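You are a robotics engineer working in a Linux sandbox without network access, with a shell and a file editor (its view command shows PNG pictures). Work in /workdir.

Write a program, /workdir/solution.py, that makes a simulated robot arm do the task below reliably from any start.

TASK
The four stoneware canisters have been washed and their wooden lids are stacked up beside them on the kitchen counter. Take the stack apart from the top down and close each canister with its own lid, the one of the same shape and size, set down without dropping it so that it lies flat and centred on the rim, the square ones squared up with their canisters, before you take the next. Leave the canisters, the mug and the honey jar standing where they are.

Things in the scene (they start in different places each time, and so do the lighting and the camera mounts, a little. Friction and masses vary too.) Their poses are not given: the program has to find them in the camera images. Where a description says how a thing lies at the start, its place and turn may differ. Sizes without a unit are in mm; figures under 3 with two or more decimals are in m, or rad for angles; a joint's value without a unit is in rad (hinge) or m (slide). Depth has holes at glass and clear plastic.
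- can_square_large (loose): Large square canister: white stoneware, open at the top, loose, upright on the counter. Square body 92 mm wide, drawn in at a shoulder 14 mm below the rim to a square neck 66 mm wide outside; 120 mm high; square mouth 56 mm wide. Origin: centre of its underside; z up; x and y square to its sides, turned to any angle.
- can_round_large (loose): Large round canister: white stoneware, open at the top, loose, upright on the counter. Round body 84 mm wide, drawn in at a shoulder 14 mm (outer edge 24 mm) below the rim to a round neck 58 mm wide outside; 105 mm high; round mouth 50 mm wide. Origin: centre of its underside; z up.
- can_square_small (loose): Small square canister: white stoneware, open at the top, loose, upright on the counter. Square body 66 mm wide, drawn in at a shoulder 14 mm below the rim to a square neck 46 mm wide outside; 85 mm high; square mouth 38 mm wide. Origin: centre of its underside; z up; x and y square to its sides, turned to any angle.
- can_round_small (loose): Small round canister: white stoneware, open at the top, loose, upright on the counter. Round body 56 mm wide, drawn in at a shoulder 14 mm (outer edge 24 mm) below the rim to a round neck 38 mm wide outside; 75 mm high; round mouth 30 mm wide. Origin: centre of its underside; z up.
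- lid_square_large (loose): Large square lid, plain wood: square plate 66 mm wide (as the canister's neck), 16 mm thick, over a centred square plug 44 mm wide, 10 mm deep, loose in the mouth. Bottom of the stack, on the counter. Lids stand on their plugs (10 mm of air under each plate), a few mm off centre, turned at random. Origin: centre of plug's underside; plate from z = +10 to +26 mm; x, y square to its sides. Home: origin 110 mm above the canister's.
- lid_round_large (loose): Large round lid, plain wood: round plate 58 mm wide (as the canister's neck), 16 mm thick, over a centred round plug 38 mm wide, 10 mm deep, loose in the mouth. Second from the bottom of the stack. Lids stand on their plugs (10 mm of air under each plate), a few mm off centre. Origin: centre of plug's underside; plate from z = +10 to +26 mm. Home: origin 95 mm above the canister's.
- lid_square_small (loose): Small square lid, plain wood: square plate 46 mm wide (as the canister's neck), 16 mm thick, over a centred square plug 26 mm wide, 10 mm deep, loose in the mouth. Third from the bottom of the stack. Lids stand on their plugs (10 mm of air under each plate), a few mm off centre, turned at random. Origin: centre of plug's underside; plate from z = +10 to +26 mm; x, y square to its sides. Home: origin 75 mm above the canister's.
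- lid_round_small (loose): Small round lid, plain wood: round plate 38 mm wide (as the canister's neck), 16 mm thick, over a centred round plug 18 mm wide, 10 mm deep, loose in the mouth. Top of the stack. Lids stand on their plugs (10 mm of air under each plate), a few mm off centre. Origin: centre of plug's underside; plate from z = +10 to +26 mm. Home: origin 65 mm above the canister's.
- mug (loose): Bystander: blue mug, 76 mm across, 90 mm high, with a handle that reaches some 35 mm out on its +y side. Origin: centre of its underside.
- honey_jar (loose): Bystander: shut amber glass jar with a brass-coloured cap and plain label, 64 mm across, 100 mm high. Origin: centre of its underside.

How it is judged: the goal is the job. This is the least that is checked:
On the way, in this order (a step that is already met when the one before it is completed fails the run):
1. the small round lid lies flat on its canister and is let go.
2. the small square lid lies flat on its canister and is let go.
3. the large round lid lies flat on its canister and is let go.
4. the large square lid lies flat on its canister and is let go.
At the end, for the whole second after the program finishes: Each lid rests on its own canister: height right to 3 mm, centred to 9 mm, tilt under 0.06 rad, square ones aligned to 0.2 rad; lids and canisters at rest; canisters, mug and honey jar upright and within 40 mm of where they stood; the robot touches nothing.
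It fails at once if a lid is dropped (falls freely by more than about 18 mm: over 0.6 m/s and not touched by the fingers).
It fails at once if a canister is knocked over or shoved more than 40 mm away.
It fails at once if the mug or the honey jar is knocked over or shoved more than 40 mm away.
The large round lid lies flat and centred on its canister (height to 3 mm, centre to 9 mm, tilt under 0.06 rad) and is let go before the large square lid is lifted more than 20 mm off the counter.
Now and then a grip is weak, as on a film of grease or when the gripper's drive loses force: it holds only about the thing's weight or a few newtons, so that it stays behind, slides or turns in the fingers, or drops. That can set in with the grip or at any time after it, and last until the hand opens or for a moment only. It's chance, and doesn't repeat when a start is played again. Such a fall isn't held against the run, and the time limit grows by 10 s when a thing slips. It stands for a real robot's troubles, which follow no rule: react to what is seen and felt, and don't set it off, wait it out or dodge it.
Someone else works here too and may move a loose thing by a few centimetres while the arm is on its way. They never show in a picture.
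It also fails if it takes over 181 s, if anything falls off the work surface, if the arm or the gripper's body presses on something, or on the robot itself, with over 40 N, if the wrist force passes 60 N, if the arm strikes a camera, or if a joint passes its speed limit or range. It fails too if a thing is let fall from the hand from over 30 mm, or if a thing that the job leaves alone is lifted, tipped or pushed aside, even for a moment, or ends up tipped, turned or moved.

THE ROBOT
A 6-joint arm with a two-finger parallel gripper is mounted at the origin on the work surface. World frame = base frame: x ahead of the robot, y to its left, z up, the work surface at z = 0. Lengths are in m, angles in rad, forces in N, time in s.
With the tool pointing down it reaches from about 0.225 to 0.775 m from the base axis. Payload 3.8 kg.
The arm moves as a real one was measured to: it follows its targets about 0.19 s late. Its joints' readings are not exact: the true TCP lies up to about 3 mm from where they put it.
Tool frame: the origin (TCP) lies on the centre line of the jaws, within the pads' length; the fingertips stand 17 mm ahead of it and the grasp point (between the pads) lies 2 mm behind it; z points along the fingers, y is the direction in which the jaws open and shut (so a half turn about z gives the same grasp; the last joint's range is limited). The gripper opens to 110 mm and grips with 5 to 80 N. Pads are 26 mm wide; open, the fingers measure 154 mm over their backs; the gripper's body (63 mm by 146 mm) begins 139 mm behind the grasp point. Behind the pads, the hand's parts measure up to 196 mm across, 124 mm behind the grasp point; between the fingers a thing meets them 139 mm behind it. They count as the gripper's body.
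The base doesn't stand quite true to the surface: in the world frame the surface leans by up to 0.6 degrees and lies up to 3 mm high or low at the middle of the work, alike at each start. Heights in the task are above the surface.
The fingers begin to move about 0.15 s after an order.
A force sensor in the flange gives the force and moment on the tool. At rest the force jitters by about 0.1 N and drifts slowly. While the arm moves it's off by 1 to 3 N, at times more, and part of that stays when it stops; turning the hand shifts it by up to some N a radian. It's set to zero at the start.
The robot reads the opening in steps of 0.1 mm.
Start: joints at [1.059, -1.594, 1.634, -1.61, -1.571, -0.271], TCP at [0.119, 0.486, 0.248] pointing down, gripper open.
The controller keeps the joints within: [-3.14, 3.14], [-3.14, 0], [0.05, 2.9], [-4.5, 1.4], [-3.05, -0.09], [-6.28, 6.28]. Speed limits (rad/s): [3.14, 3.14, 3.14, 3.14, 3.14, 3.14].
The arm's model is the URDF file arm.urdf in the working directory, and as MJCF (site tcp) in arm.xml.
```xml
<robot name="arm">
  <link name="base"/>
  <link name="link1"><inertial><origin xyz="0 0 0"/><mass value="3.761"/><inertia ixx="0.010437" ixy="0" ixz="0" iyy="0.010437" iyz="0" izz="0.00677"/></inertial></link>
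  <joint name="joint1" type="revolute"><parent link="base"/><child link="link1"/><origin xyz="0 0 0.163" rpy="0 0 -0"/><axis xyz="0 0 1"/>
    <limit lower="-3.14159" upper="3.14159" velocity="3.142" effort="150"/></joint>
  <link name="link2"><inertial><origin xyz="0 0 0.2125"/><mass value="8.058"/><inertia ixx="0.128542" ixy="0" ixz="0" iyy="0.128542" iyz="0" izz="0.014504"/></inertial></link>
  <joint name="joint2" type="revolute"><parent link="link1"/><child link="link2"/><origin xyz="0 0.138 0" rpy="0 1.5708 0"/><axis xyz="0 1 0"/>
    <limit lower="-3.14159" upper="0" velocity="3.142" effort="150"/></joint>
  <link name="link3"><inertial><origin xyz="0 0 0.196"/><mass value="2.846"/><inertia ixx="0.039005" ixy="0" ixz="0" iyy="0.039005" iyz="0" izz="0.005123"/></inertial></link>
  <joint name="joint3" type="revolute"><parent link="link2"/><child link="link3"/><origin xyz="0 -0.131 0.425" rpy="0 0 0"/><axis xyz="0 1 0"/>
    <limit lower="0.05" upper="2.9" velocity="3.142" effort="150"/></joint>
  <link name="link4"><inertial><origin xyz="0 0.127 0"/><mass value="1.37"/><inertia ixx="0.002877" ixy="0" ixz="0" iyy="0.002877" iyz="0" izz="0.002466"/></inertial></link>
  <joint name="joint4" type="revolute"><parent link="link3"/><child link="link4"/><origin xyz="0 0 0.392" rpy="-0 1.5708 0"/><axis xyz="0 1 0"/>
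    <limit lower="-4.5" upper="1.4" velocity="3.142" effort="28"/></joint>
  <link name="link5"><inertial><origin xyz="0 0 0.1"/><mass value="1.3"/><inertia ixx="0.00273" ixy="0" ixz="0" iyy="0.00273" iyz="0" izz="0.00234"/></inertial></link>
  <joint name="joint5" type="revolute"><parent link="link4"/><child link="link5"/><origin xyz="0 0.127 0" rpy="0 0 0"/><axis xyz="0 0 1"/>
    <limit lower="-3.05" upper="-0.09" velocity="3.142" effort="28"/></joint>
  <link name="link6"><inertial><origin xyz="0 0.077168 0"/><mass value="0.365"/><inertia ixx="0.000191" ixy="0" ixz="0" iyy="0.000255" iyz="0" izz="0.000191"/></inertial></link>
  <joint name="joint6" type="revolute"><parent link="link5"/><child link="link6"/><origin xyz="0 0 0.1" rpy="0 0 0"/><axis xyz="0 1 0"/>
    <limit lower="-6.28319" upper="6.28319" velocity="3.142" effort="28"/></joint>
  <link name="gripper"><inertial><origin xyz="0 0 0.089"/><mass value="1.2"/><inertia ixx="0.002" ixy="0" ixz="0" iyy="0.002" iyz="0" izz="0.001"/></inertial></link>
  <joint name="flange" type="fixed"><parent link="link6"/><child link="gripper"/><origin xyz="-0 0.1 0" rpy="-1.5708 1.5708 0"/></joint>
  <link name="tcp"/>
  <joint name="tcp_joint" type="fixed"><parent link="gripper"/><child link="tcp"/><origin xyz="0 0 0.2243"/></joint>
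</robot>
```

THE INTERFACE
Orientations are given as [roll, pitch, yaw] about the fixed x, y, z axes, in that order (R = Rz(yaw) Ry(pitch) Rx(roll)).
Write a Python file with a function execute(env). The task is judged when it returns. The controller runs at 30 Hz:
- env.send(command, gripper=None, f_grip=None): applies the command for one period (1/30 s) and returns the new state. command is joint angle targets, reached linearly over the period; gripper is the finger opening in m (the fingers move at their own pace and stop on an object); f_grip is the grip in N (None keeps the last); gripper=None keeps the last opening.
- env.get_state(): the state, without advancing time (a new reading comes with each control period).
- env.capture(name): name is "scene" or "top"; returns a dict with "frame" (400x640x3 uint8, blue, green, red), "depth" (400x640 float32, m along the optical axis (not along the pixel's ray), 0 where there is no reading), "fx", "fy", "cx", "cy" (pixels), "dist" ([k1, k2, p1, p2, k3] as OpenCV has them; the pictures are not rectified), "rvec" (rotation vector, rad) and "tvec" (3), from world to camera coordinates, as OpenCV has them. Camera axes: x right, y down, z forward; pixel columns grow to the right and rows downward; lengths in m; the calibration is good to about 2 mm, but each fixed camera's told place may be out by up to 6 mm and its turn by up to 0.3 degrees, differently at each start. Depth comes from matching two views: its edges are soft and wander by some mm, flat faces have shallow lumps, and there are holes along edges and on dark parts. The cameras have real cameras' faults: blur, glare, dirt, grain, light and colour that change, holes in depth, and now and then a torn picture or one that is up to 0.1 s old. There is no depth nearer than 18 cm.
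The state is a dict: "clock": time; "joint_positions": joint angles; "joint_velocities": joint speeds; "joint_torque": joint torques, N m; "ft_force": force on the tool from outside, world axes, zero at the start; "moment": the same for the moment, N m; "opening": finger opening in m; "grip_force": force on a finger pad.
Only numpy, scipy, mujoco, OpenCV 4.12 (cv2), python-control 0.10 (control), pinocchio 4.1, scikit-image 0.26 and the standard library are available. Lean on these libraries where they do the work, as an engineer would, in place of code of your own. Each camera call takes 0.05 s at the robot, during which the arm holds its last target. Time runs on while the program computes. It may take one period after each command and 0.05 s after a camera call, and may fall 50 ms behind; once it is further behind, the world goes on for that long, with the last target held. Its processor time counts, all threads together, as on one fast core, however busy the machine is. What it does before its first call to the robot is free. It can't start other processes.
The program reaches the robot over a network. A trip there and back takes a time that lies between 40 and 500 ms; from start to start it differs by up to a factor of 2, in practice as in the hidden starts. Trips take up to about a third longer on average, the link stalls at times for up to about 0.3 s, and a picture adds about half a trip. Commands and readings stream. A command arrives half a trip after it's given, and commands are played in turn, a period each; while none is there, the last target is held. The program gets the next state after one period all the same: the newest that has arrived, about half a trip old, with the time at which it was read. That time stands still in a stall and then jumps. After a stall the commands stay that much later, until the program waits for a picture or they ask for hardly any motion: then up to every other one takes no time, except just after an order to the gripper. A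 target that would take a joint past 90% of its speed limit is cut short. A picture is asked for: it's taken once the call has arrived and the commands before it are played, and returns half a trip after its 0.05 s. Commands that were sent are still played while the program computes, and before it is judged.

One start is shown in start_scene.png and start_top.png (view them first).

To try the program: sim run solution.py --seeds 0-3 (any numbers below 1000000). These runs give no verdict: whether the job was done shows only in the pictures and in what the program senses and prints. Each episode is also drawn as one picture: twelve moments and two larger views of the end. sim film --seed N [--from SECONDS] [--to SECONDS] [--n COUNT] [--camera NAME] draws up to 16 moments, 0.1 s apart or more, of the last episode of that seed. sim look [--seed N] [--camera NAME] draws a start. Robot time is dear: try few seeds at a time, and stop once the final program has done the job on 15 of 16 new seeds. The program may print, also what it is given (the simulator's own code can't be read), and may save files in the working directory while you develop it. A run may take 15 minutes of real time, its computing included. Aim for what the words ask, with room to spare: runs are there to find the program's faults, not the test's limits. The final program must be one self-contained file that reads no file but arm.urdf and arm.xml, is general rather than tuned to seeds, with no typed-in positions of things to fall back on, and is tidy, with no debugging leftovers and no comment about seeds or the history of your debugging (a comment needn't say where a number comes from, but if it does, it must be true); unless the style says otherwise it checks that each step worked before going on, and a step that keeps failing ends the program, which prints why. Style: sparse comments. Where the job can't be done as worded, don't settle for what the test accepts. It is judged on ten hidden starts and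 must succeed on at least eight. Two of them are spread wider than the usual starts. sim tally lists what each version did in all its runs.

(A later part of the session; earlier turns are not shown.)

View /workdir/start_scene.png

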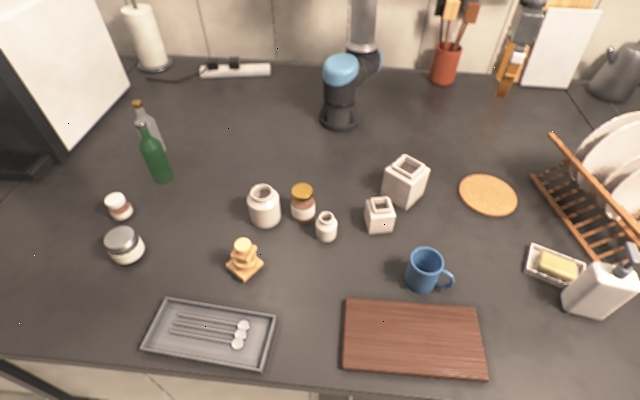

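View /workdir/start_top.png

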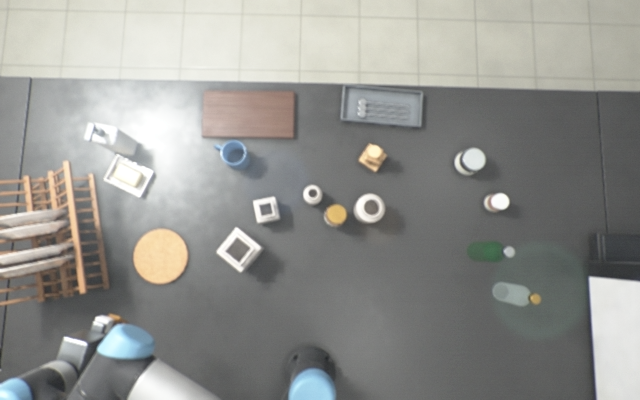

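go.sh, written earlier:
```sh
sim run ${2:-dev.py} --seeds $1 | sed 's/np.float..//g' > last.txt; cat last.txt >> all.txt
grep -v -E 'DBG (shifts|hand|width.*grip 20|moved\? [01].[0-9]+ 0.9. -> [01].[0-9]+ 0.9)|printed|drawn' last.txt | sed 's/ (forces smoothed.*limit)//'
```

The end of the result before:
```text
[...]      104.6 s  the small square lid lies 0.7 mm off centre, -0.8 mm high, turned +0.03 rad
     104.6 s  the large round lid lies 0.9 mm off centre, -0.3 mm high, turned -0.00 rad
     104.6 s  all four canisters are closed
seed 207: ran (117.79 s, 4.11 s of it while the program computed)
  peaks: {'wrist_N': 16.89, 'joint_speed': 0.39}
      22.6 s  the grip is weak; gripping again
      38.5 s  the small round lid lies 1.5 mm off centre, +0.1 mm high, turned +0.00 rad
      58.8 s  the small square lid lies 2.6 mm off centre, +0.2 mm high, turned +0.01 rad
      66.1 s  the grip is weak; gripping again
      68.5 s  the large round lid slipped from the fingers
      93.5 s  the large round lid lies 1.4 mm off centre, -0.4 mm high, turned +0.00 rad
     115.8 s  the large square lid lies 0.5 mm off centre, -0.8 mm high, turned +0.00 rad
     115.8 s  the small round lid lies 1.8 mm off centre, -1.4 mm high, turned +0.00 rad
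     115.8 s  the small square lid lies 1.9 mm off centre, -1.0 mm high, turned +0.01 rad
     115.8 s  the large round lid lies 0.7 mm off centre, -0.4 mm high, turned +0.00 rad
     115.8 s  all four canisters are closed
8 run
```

```bash
cd /workdir; bash go.sh 208-215 solution.py | awk '/lies [0-9.]+ mm off/{ if($8+0>m)m=$8+0; next} /closed|stopped/{print $0 "   max off " m; m=0; next} {print}'
python - <<'E'
import cv2,glob,numpy as np,os
T=[]
for s in range(200,216):
    f=max(glob.glob(f'/workdir/pics/film_*_{s}.png'),key=os.path.getmtime); im=cv2.imread(f)[675:,600:][110:340,110:500]
    im=cv2.resize(im,None,fx=2.4,fy=2.4,interpolation=cv2.INTER_CUBIC); cv2.putText(im,str(s),(5,25),0,.9,(0,255,0),2); T.append(im)
for k,n in enumerate('ab'): cv2.imwrite(f'/workdir/{n}.png',np.vstack([np.hstack(T[8*k+i:8*k+i+2]) for i in range(0,8,2)]))
E
```

View /workdir/a.png

View /workdir/b.png

```text
seed 208: ran (102.92 s, 3.8 s of it while the program computed)
  peaks: {'wrist_N': 19.05, 'joint_speed': 0.4}
     101.0 s  all four canisters are closed   max off 4
seed 209: ran (113.57 s, 3.92 s of it while the program computed)
  peaks: {'wrist_N': 20.59, 'joint_speed': 0.51}
      46.5 s  the grip is weak; gripping again
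      91.4 s  the grip is weak; gripping again
     111.6 s  all four canisters are closed   max off 2.4
seed 210: ran (105.81 s, 3.88 s of it while the program computed)
  peaks: {'wrist_N': 19.02, 'joint_speed': 0.49}
     103.9 s  all four canisters are closed   max off 2.1
seed 211: ran (116.61 s, 3.82 s of it while the program computed)
  peaks: {'wrist_N': 25.8, 'joint_speed': 0.52}
     114.7 s  all four canisters are closed   max off 1.4
seed 212: ran (122.02 s, 3.65 s of it while the program computed)
  peaks: {'wrist_N': 25.04, 'joint_speed': 0.52}
      27.2 s  the grip is weak; gripping again
     120.1 s  all four canisters are closed   max off 2.5
seed 213: ran (109.62 s, 3.8 s of it while the program computed)
  peaks: {'wrist_N': 17.63, 'joint_speed': 0.51}
     107.7 s  all four canisters are closed   max off 3.4
seed 214: ran (109.12 s, 3.82 s of it while the program computed)
  peaks: {'wrist_N': 16.51, 'joint_speed': 0.48}
     107.2 s  all four canisters are closed   max off 3.1
seed 215: ran (110.82 s, 3.67 s of it while the program computed)
  peaks: {'wrist_N': 23.13, 'joint_speed': 0.46}
     108.8 s  all four canisters are closed   max off 3
8 run
```

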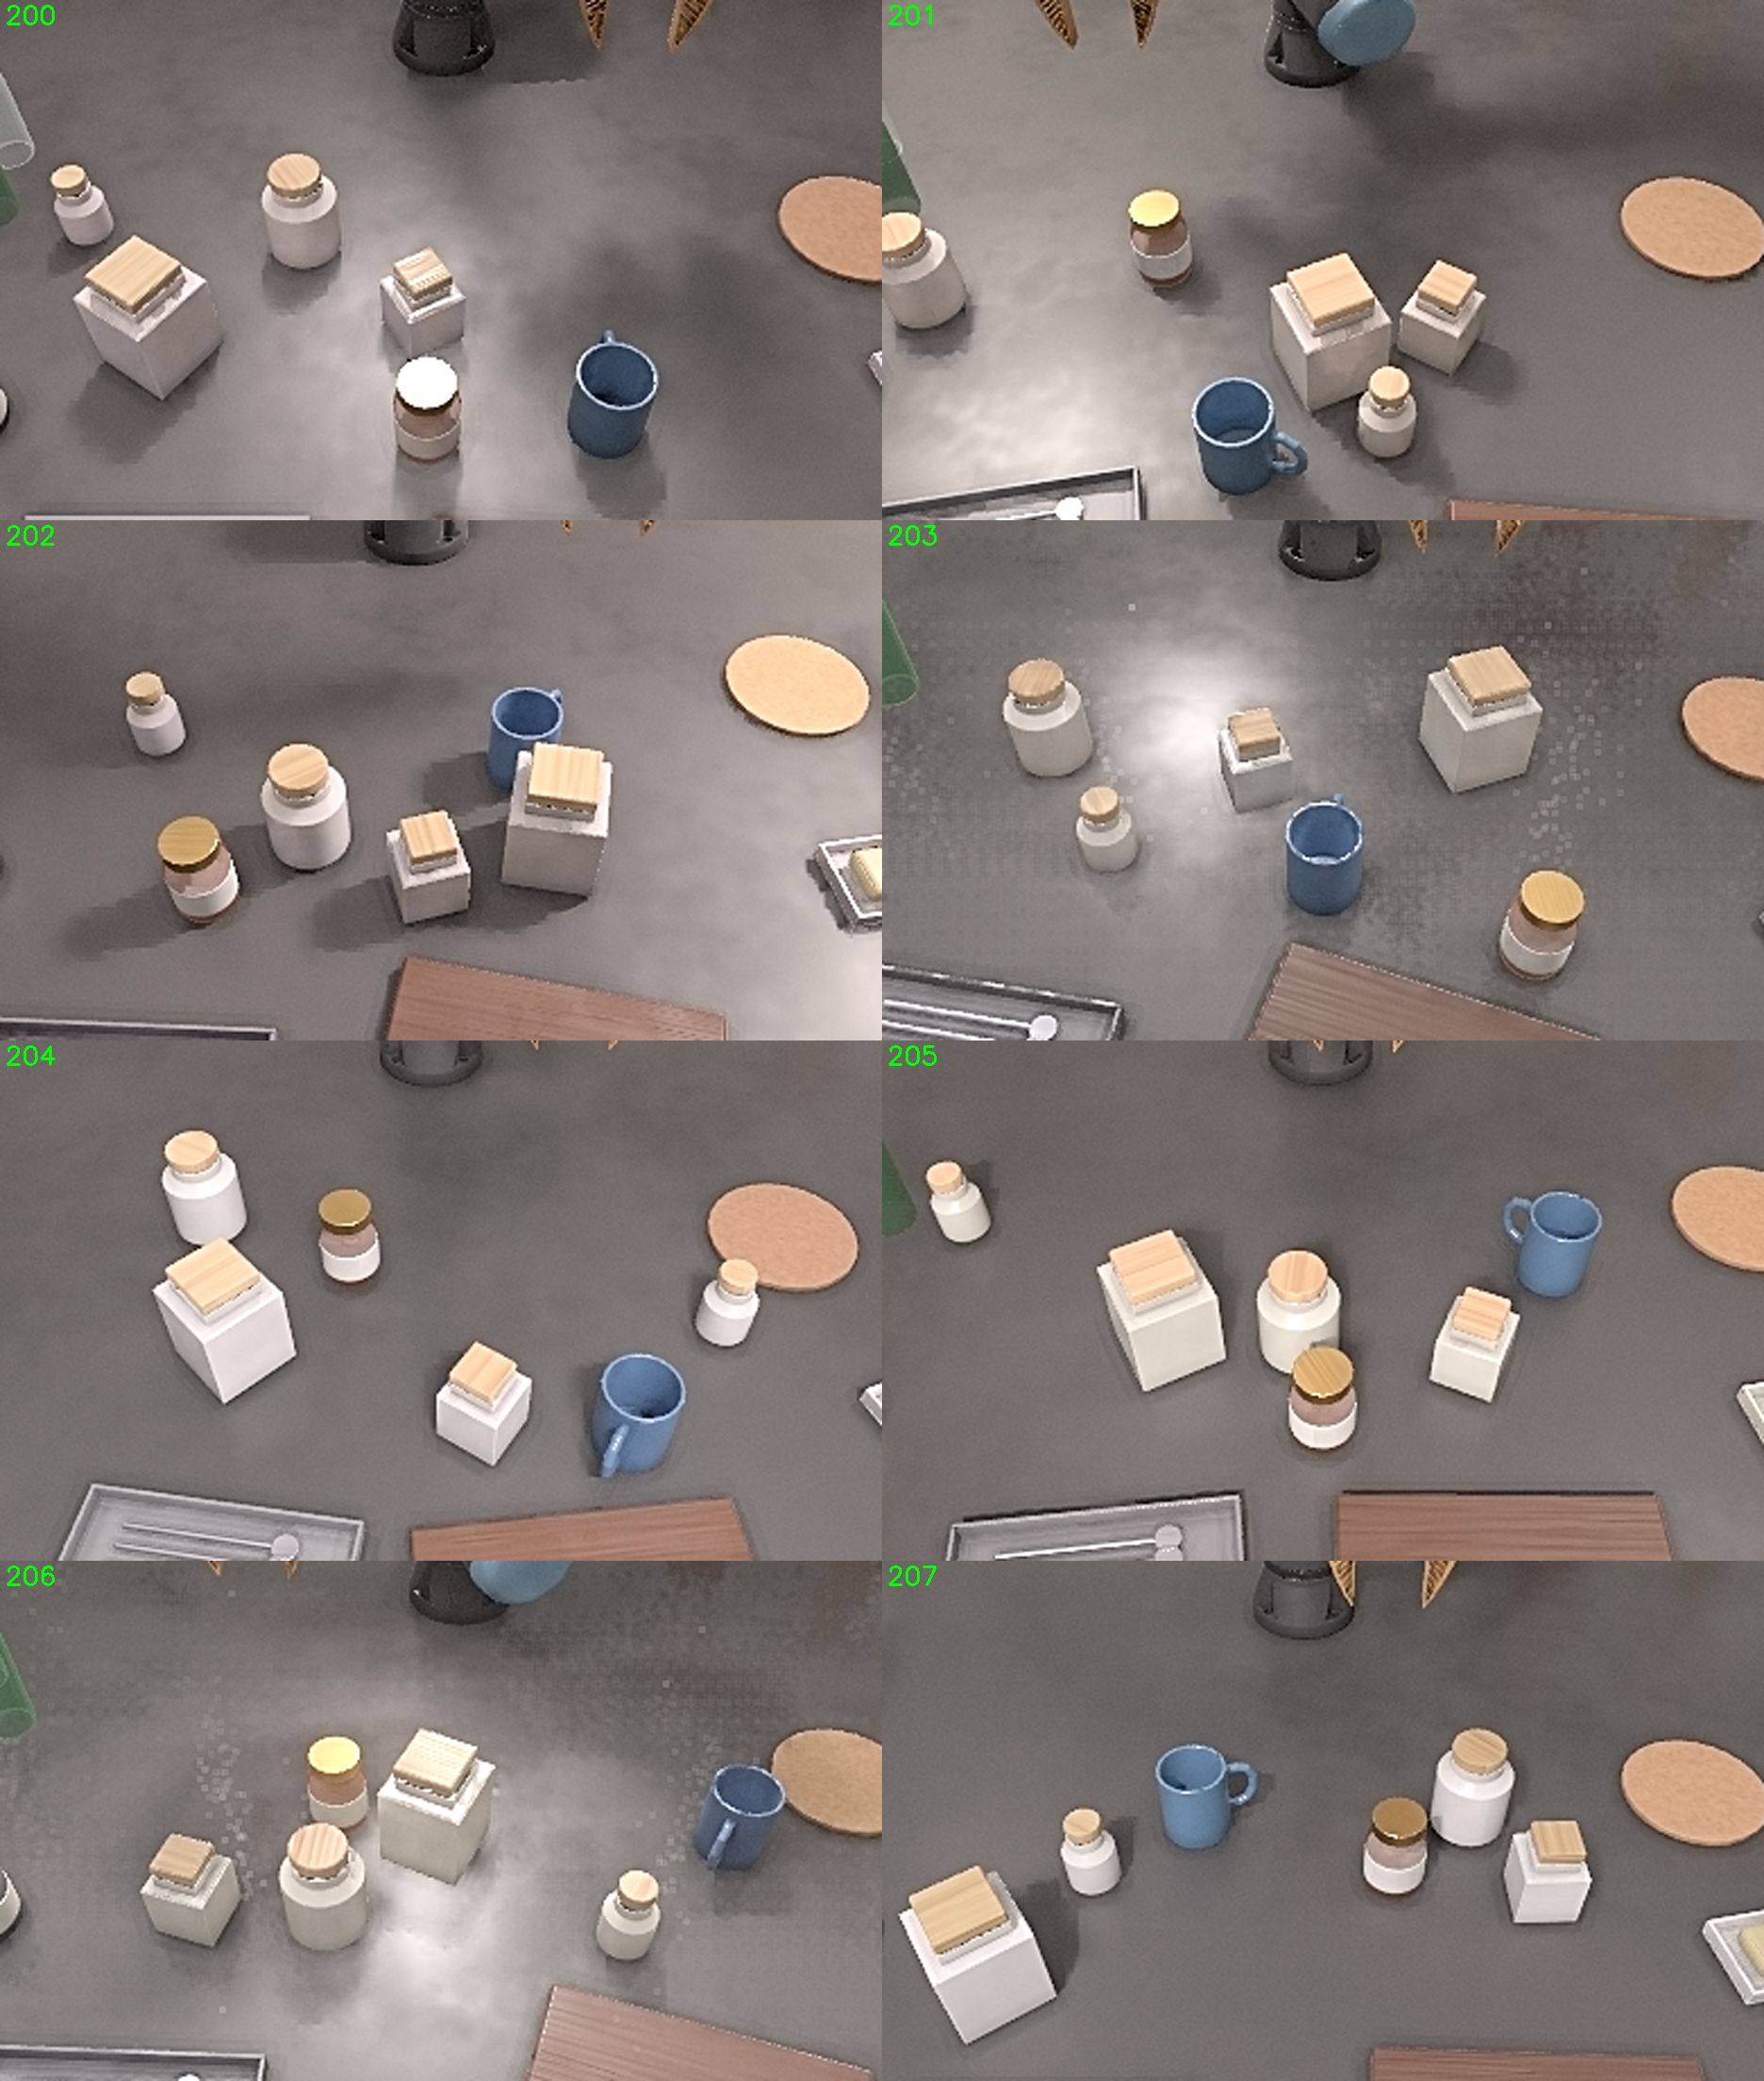

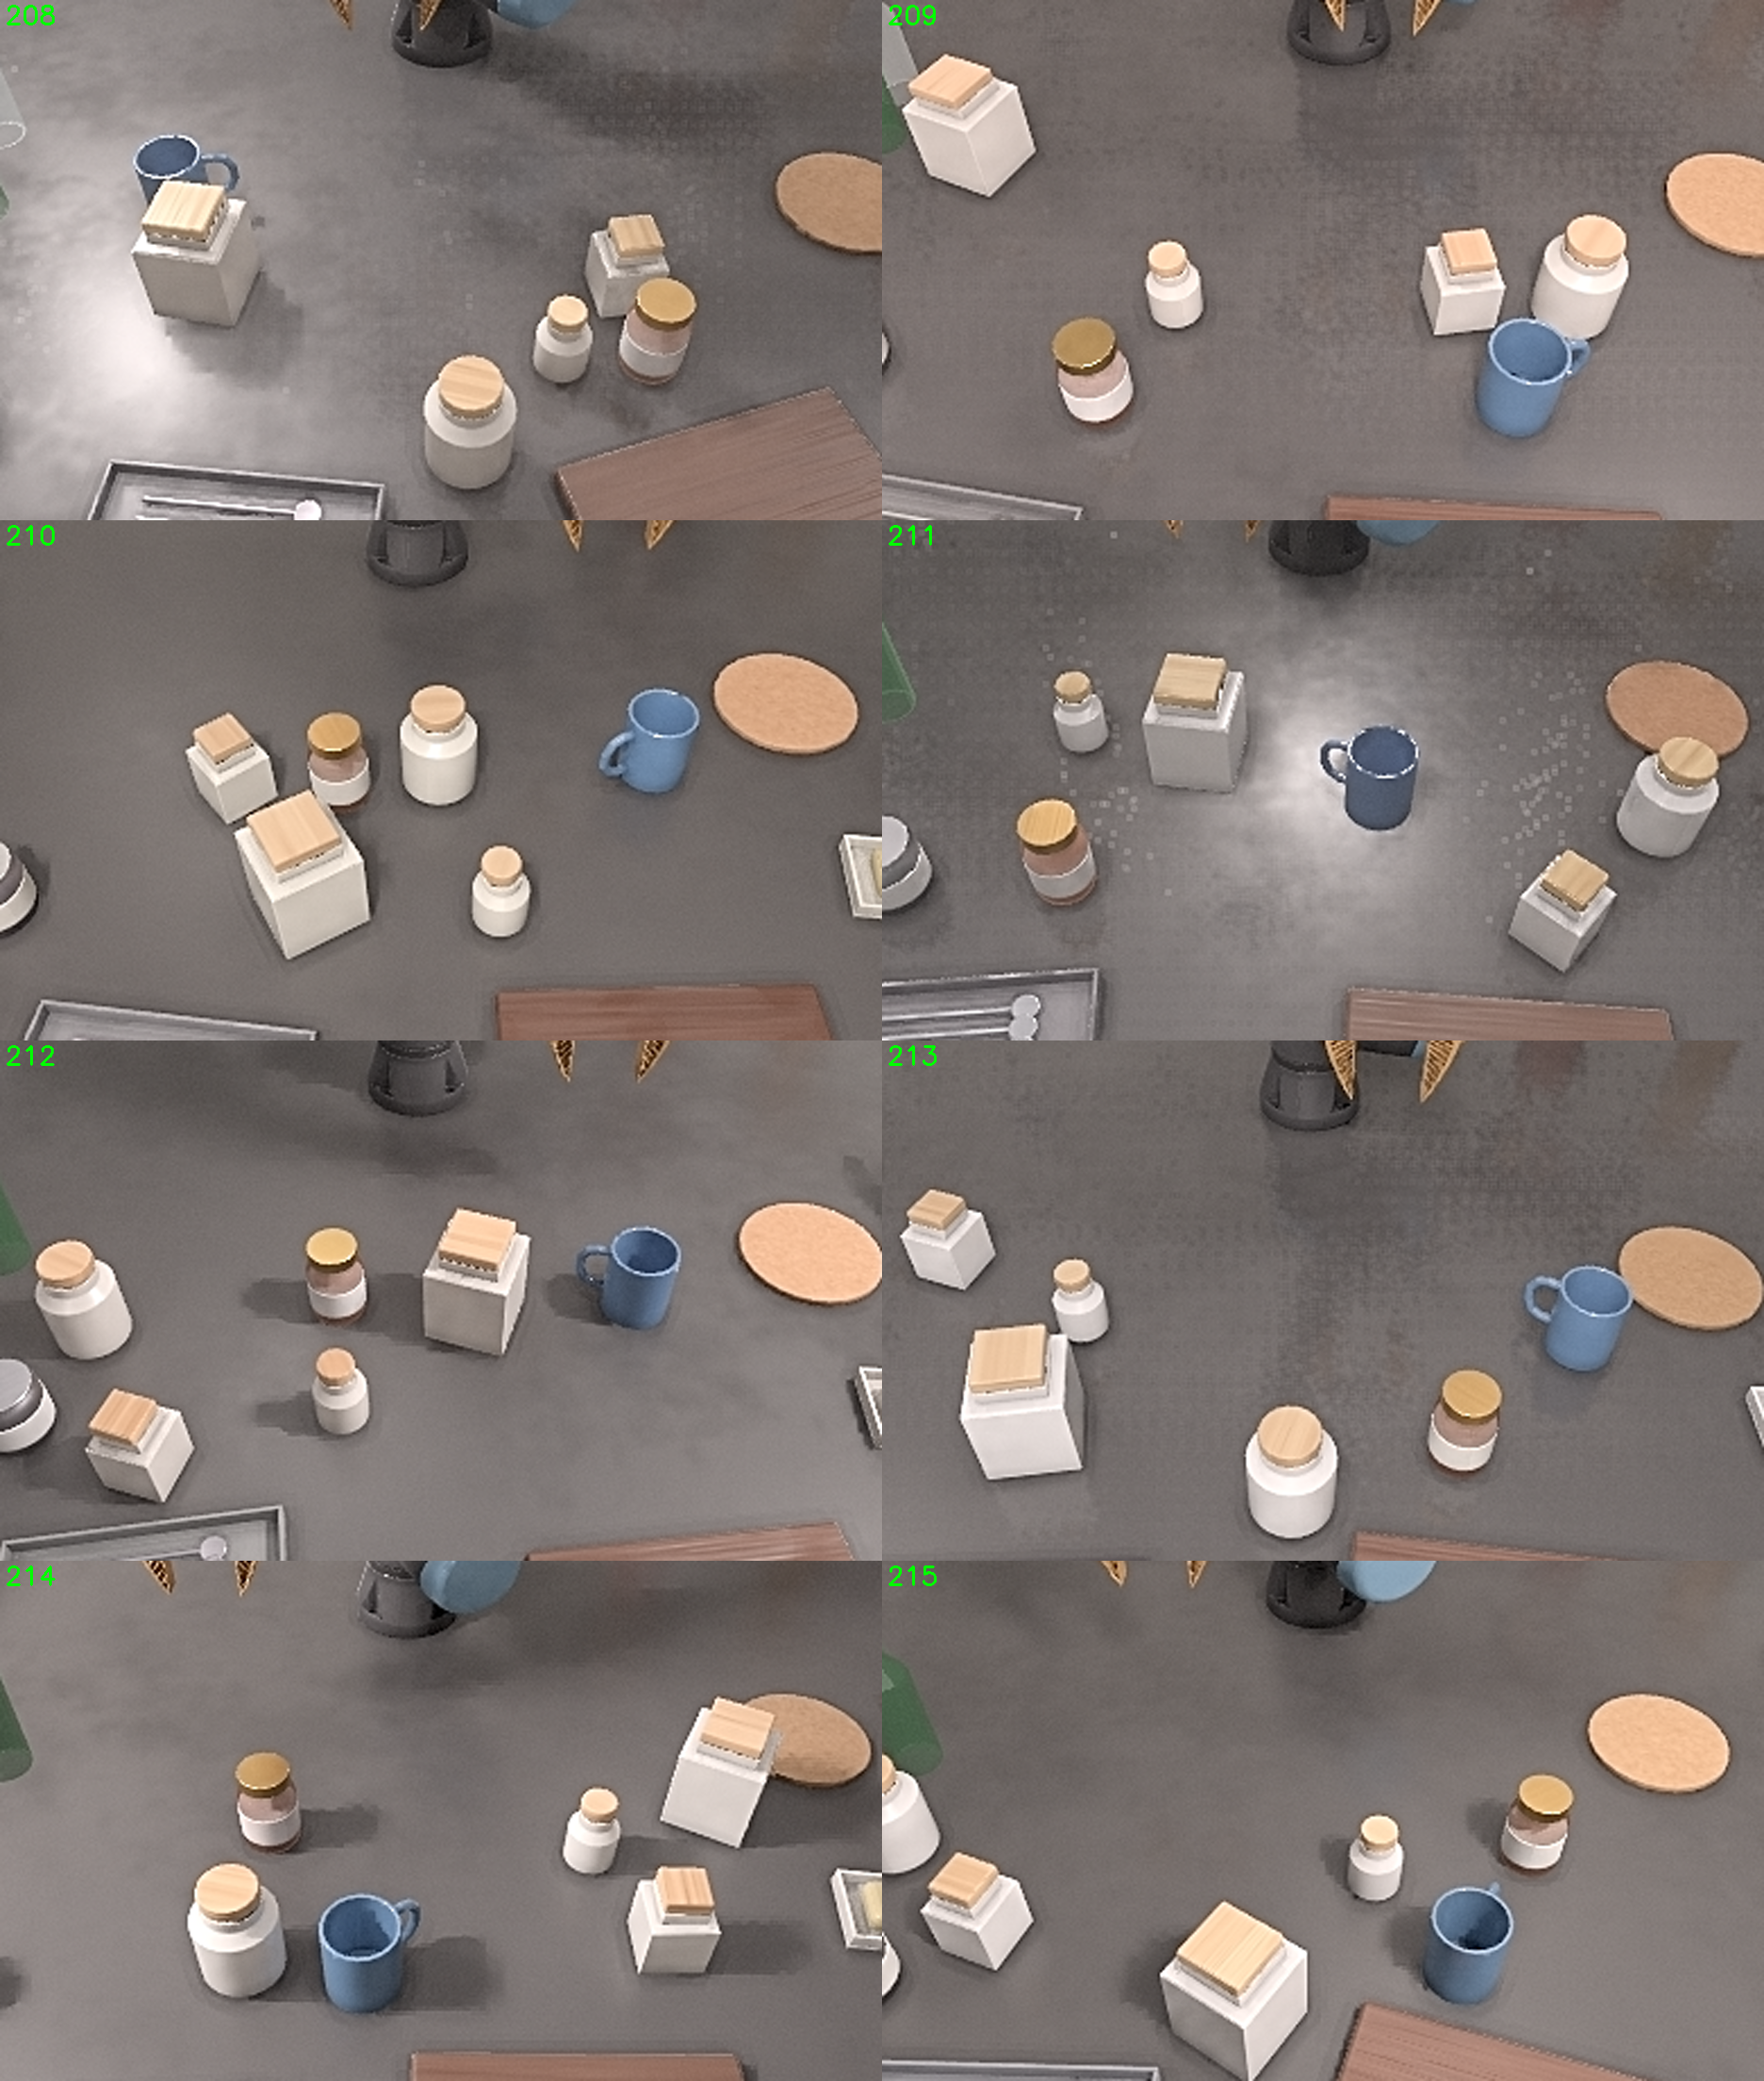

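```bash
cd /workdir && sim tally 2>&1 | tail -60; ls; md5sum solution.py; wc -l solution.py; grep -n -i -E "seed|dbg|debug|open\(|imwrite|np\.save|todo" solution.py; python -c "import ast;ast.parse(open('solution.py').read());print('parses')"
```

```bash
cd /workdir && grep -n "#" solution.py | head -80
```

```text
version 1, cap.py: 6 runs, on seeds 0-5; peak wrist force 0 N, highest fall 0 mm, largest shift of a thing to be left alone 0 mm
version 2, cap2.py: 1 runs, on seeds 0; peak wrist force 2 N, highest fall 0 mm, largest shift of a thing to be left alone 0 mm
version 3, cap2.py: 1 runs, on seeds 3; peak wrist force 47 N, highest fall 0 mm, largest shift of a thing to be left alone 0 mm
version 4, cap2.py: 1 runs, on seeds 3; peak wrist force 2 N, highest fall 0 mm, largest shift of a thing to be left alone 0 mm
version 5, dev.py: 2 runs, on seeds 3-4; peak wrist force 17 N, highest fall 0 mm, largest shift of a thing to be left alone 2 mm
version 6, dev.py: 12 runs, on seeds 0-11; peak wrist force 22 N, highest fall 0 mm, largest shift of a thing to be left alone 10 mm
version 7, dev2.py: 1 runs, on seeds 9; peak wrist force 24 N, highest fall 1 mm, largest shift of a thing to be left alone 0 mm
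version 8, dev3.py: 1 runs, on seeds 12; peak wrist force 19 N, highest fall 1 mm, largest shift of a thing to be left alone 0 mm
version 9, dev4.py: 3 runs, on seeds 13-14; peak wrist force 26 N, highest fall 0 mm, largest shift of a thing to be left alone 4 mm
version 10, dev5.py: 30 runs, on seeds 100-129; peak wrist force 0 N, highest fall 0 mm, largest shift of a thing to be left alone 0 mm
version 11, solution.py as it stands: 16 runs, on seeds 200-215; peak wrist force 27 N, highest fall 2 mm, largest shift of a thing to be left alone 0 mm
a.png
a2.png
all.txt
arm.urdf
arm.xml
b.png
cap.py
cap2.py
data
dev.py
dev2.py
dev3.py
dev4.py
dev5.py
drop.py
go.sh
keep.py
last.txt
lg.py
p1.py
p2.py
pics
rd.py
rp.py
solution.py
solution_dbg.py
start_scene.png
start_top.png
t1.py
t10.py
t11.py
t12.py
t13.py
t14.py
t15.py
t16.py
t17.py
t18.py
t2.py
t3.py
t4.py
t5.py
t6.py
t7.py
t8.py
t9.py
v1.py
v2.py
90cea528818b328cac88271dfdd063c9  solution.py
1105 solution.py
674:    def open(self, width):
907:        arm.open(opening)
918:                arm.open(opening)
925:            arm.open(opening)
965:        arm.open(opening)
1047:            arm.open(release)
parses
```

```text
21:TIP = 17 * MM                       # fingertips ahead of the TCP
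24:IN_SIGHT = 0.2                      # share of a thing that must show for a picture to tell about it
37:# ---------------------------------------------------------------- geometry
138:# Finger outline as (tool z, thickness), read off pictures of the hand.
151:# ---------------------------------------------------------------- seeing
175:        # Warmth runs from blue (-1) through the counter's grey (0) to orange.
296:    # Robust least squares over x, y, z and turn; edge gaps are in pixels, depth gaps in units of 6 mm.
539:# ---------------------------------------------------------------- moving
544:TRAVEL = 0.21                       # TCP height between jobs
545:LANE = 0.26                         # with the hand this near the base the top camera sees the work
546:TIGHT = -4 * MM                     # least room accepted; depth's soft edges make things look wider
548:BITE = 13 * MM                      # of a plate's side between the pads
725:# ---------------------------------------------------------------- the job
808:        # Of a glass bottle depth shows only the cap, so tall things are taken to be wider lower down.
1018:            # One camera cannot tell a lid that has slid down from one that is off centre.
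1040:                # A loose grip lets a lid that has turned in the fingers come flat on the rim.
```

```bash
cd /workdir && mkdir -p dev_files && mv a.png a2.png b.png all.txt last.txt cap.py cap2.py dev.py dev[2-5].py drop.py go.sh keep.py lg.py p1.py p2.py rd.py rp.py solution_dbg.py t[0-9]*.py v1.py v2.py data dev_files/ && ls && md5sum solution.py && sim tally | tail -1
```

```text
arm.urdf
arm.xml
dev_files
pics
solution.py
start_scene.png
start_top.png
90cea528818b328cac88271dfdd063c9  solution.py
version 11, solution.py as it stands: 16 runs, on seeds 200-215; peak wrist force 27 N, highest fall 2 mm, largest shift of a thing to be left alone 0 mm
```

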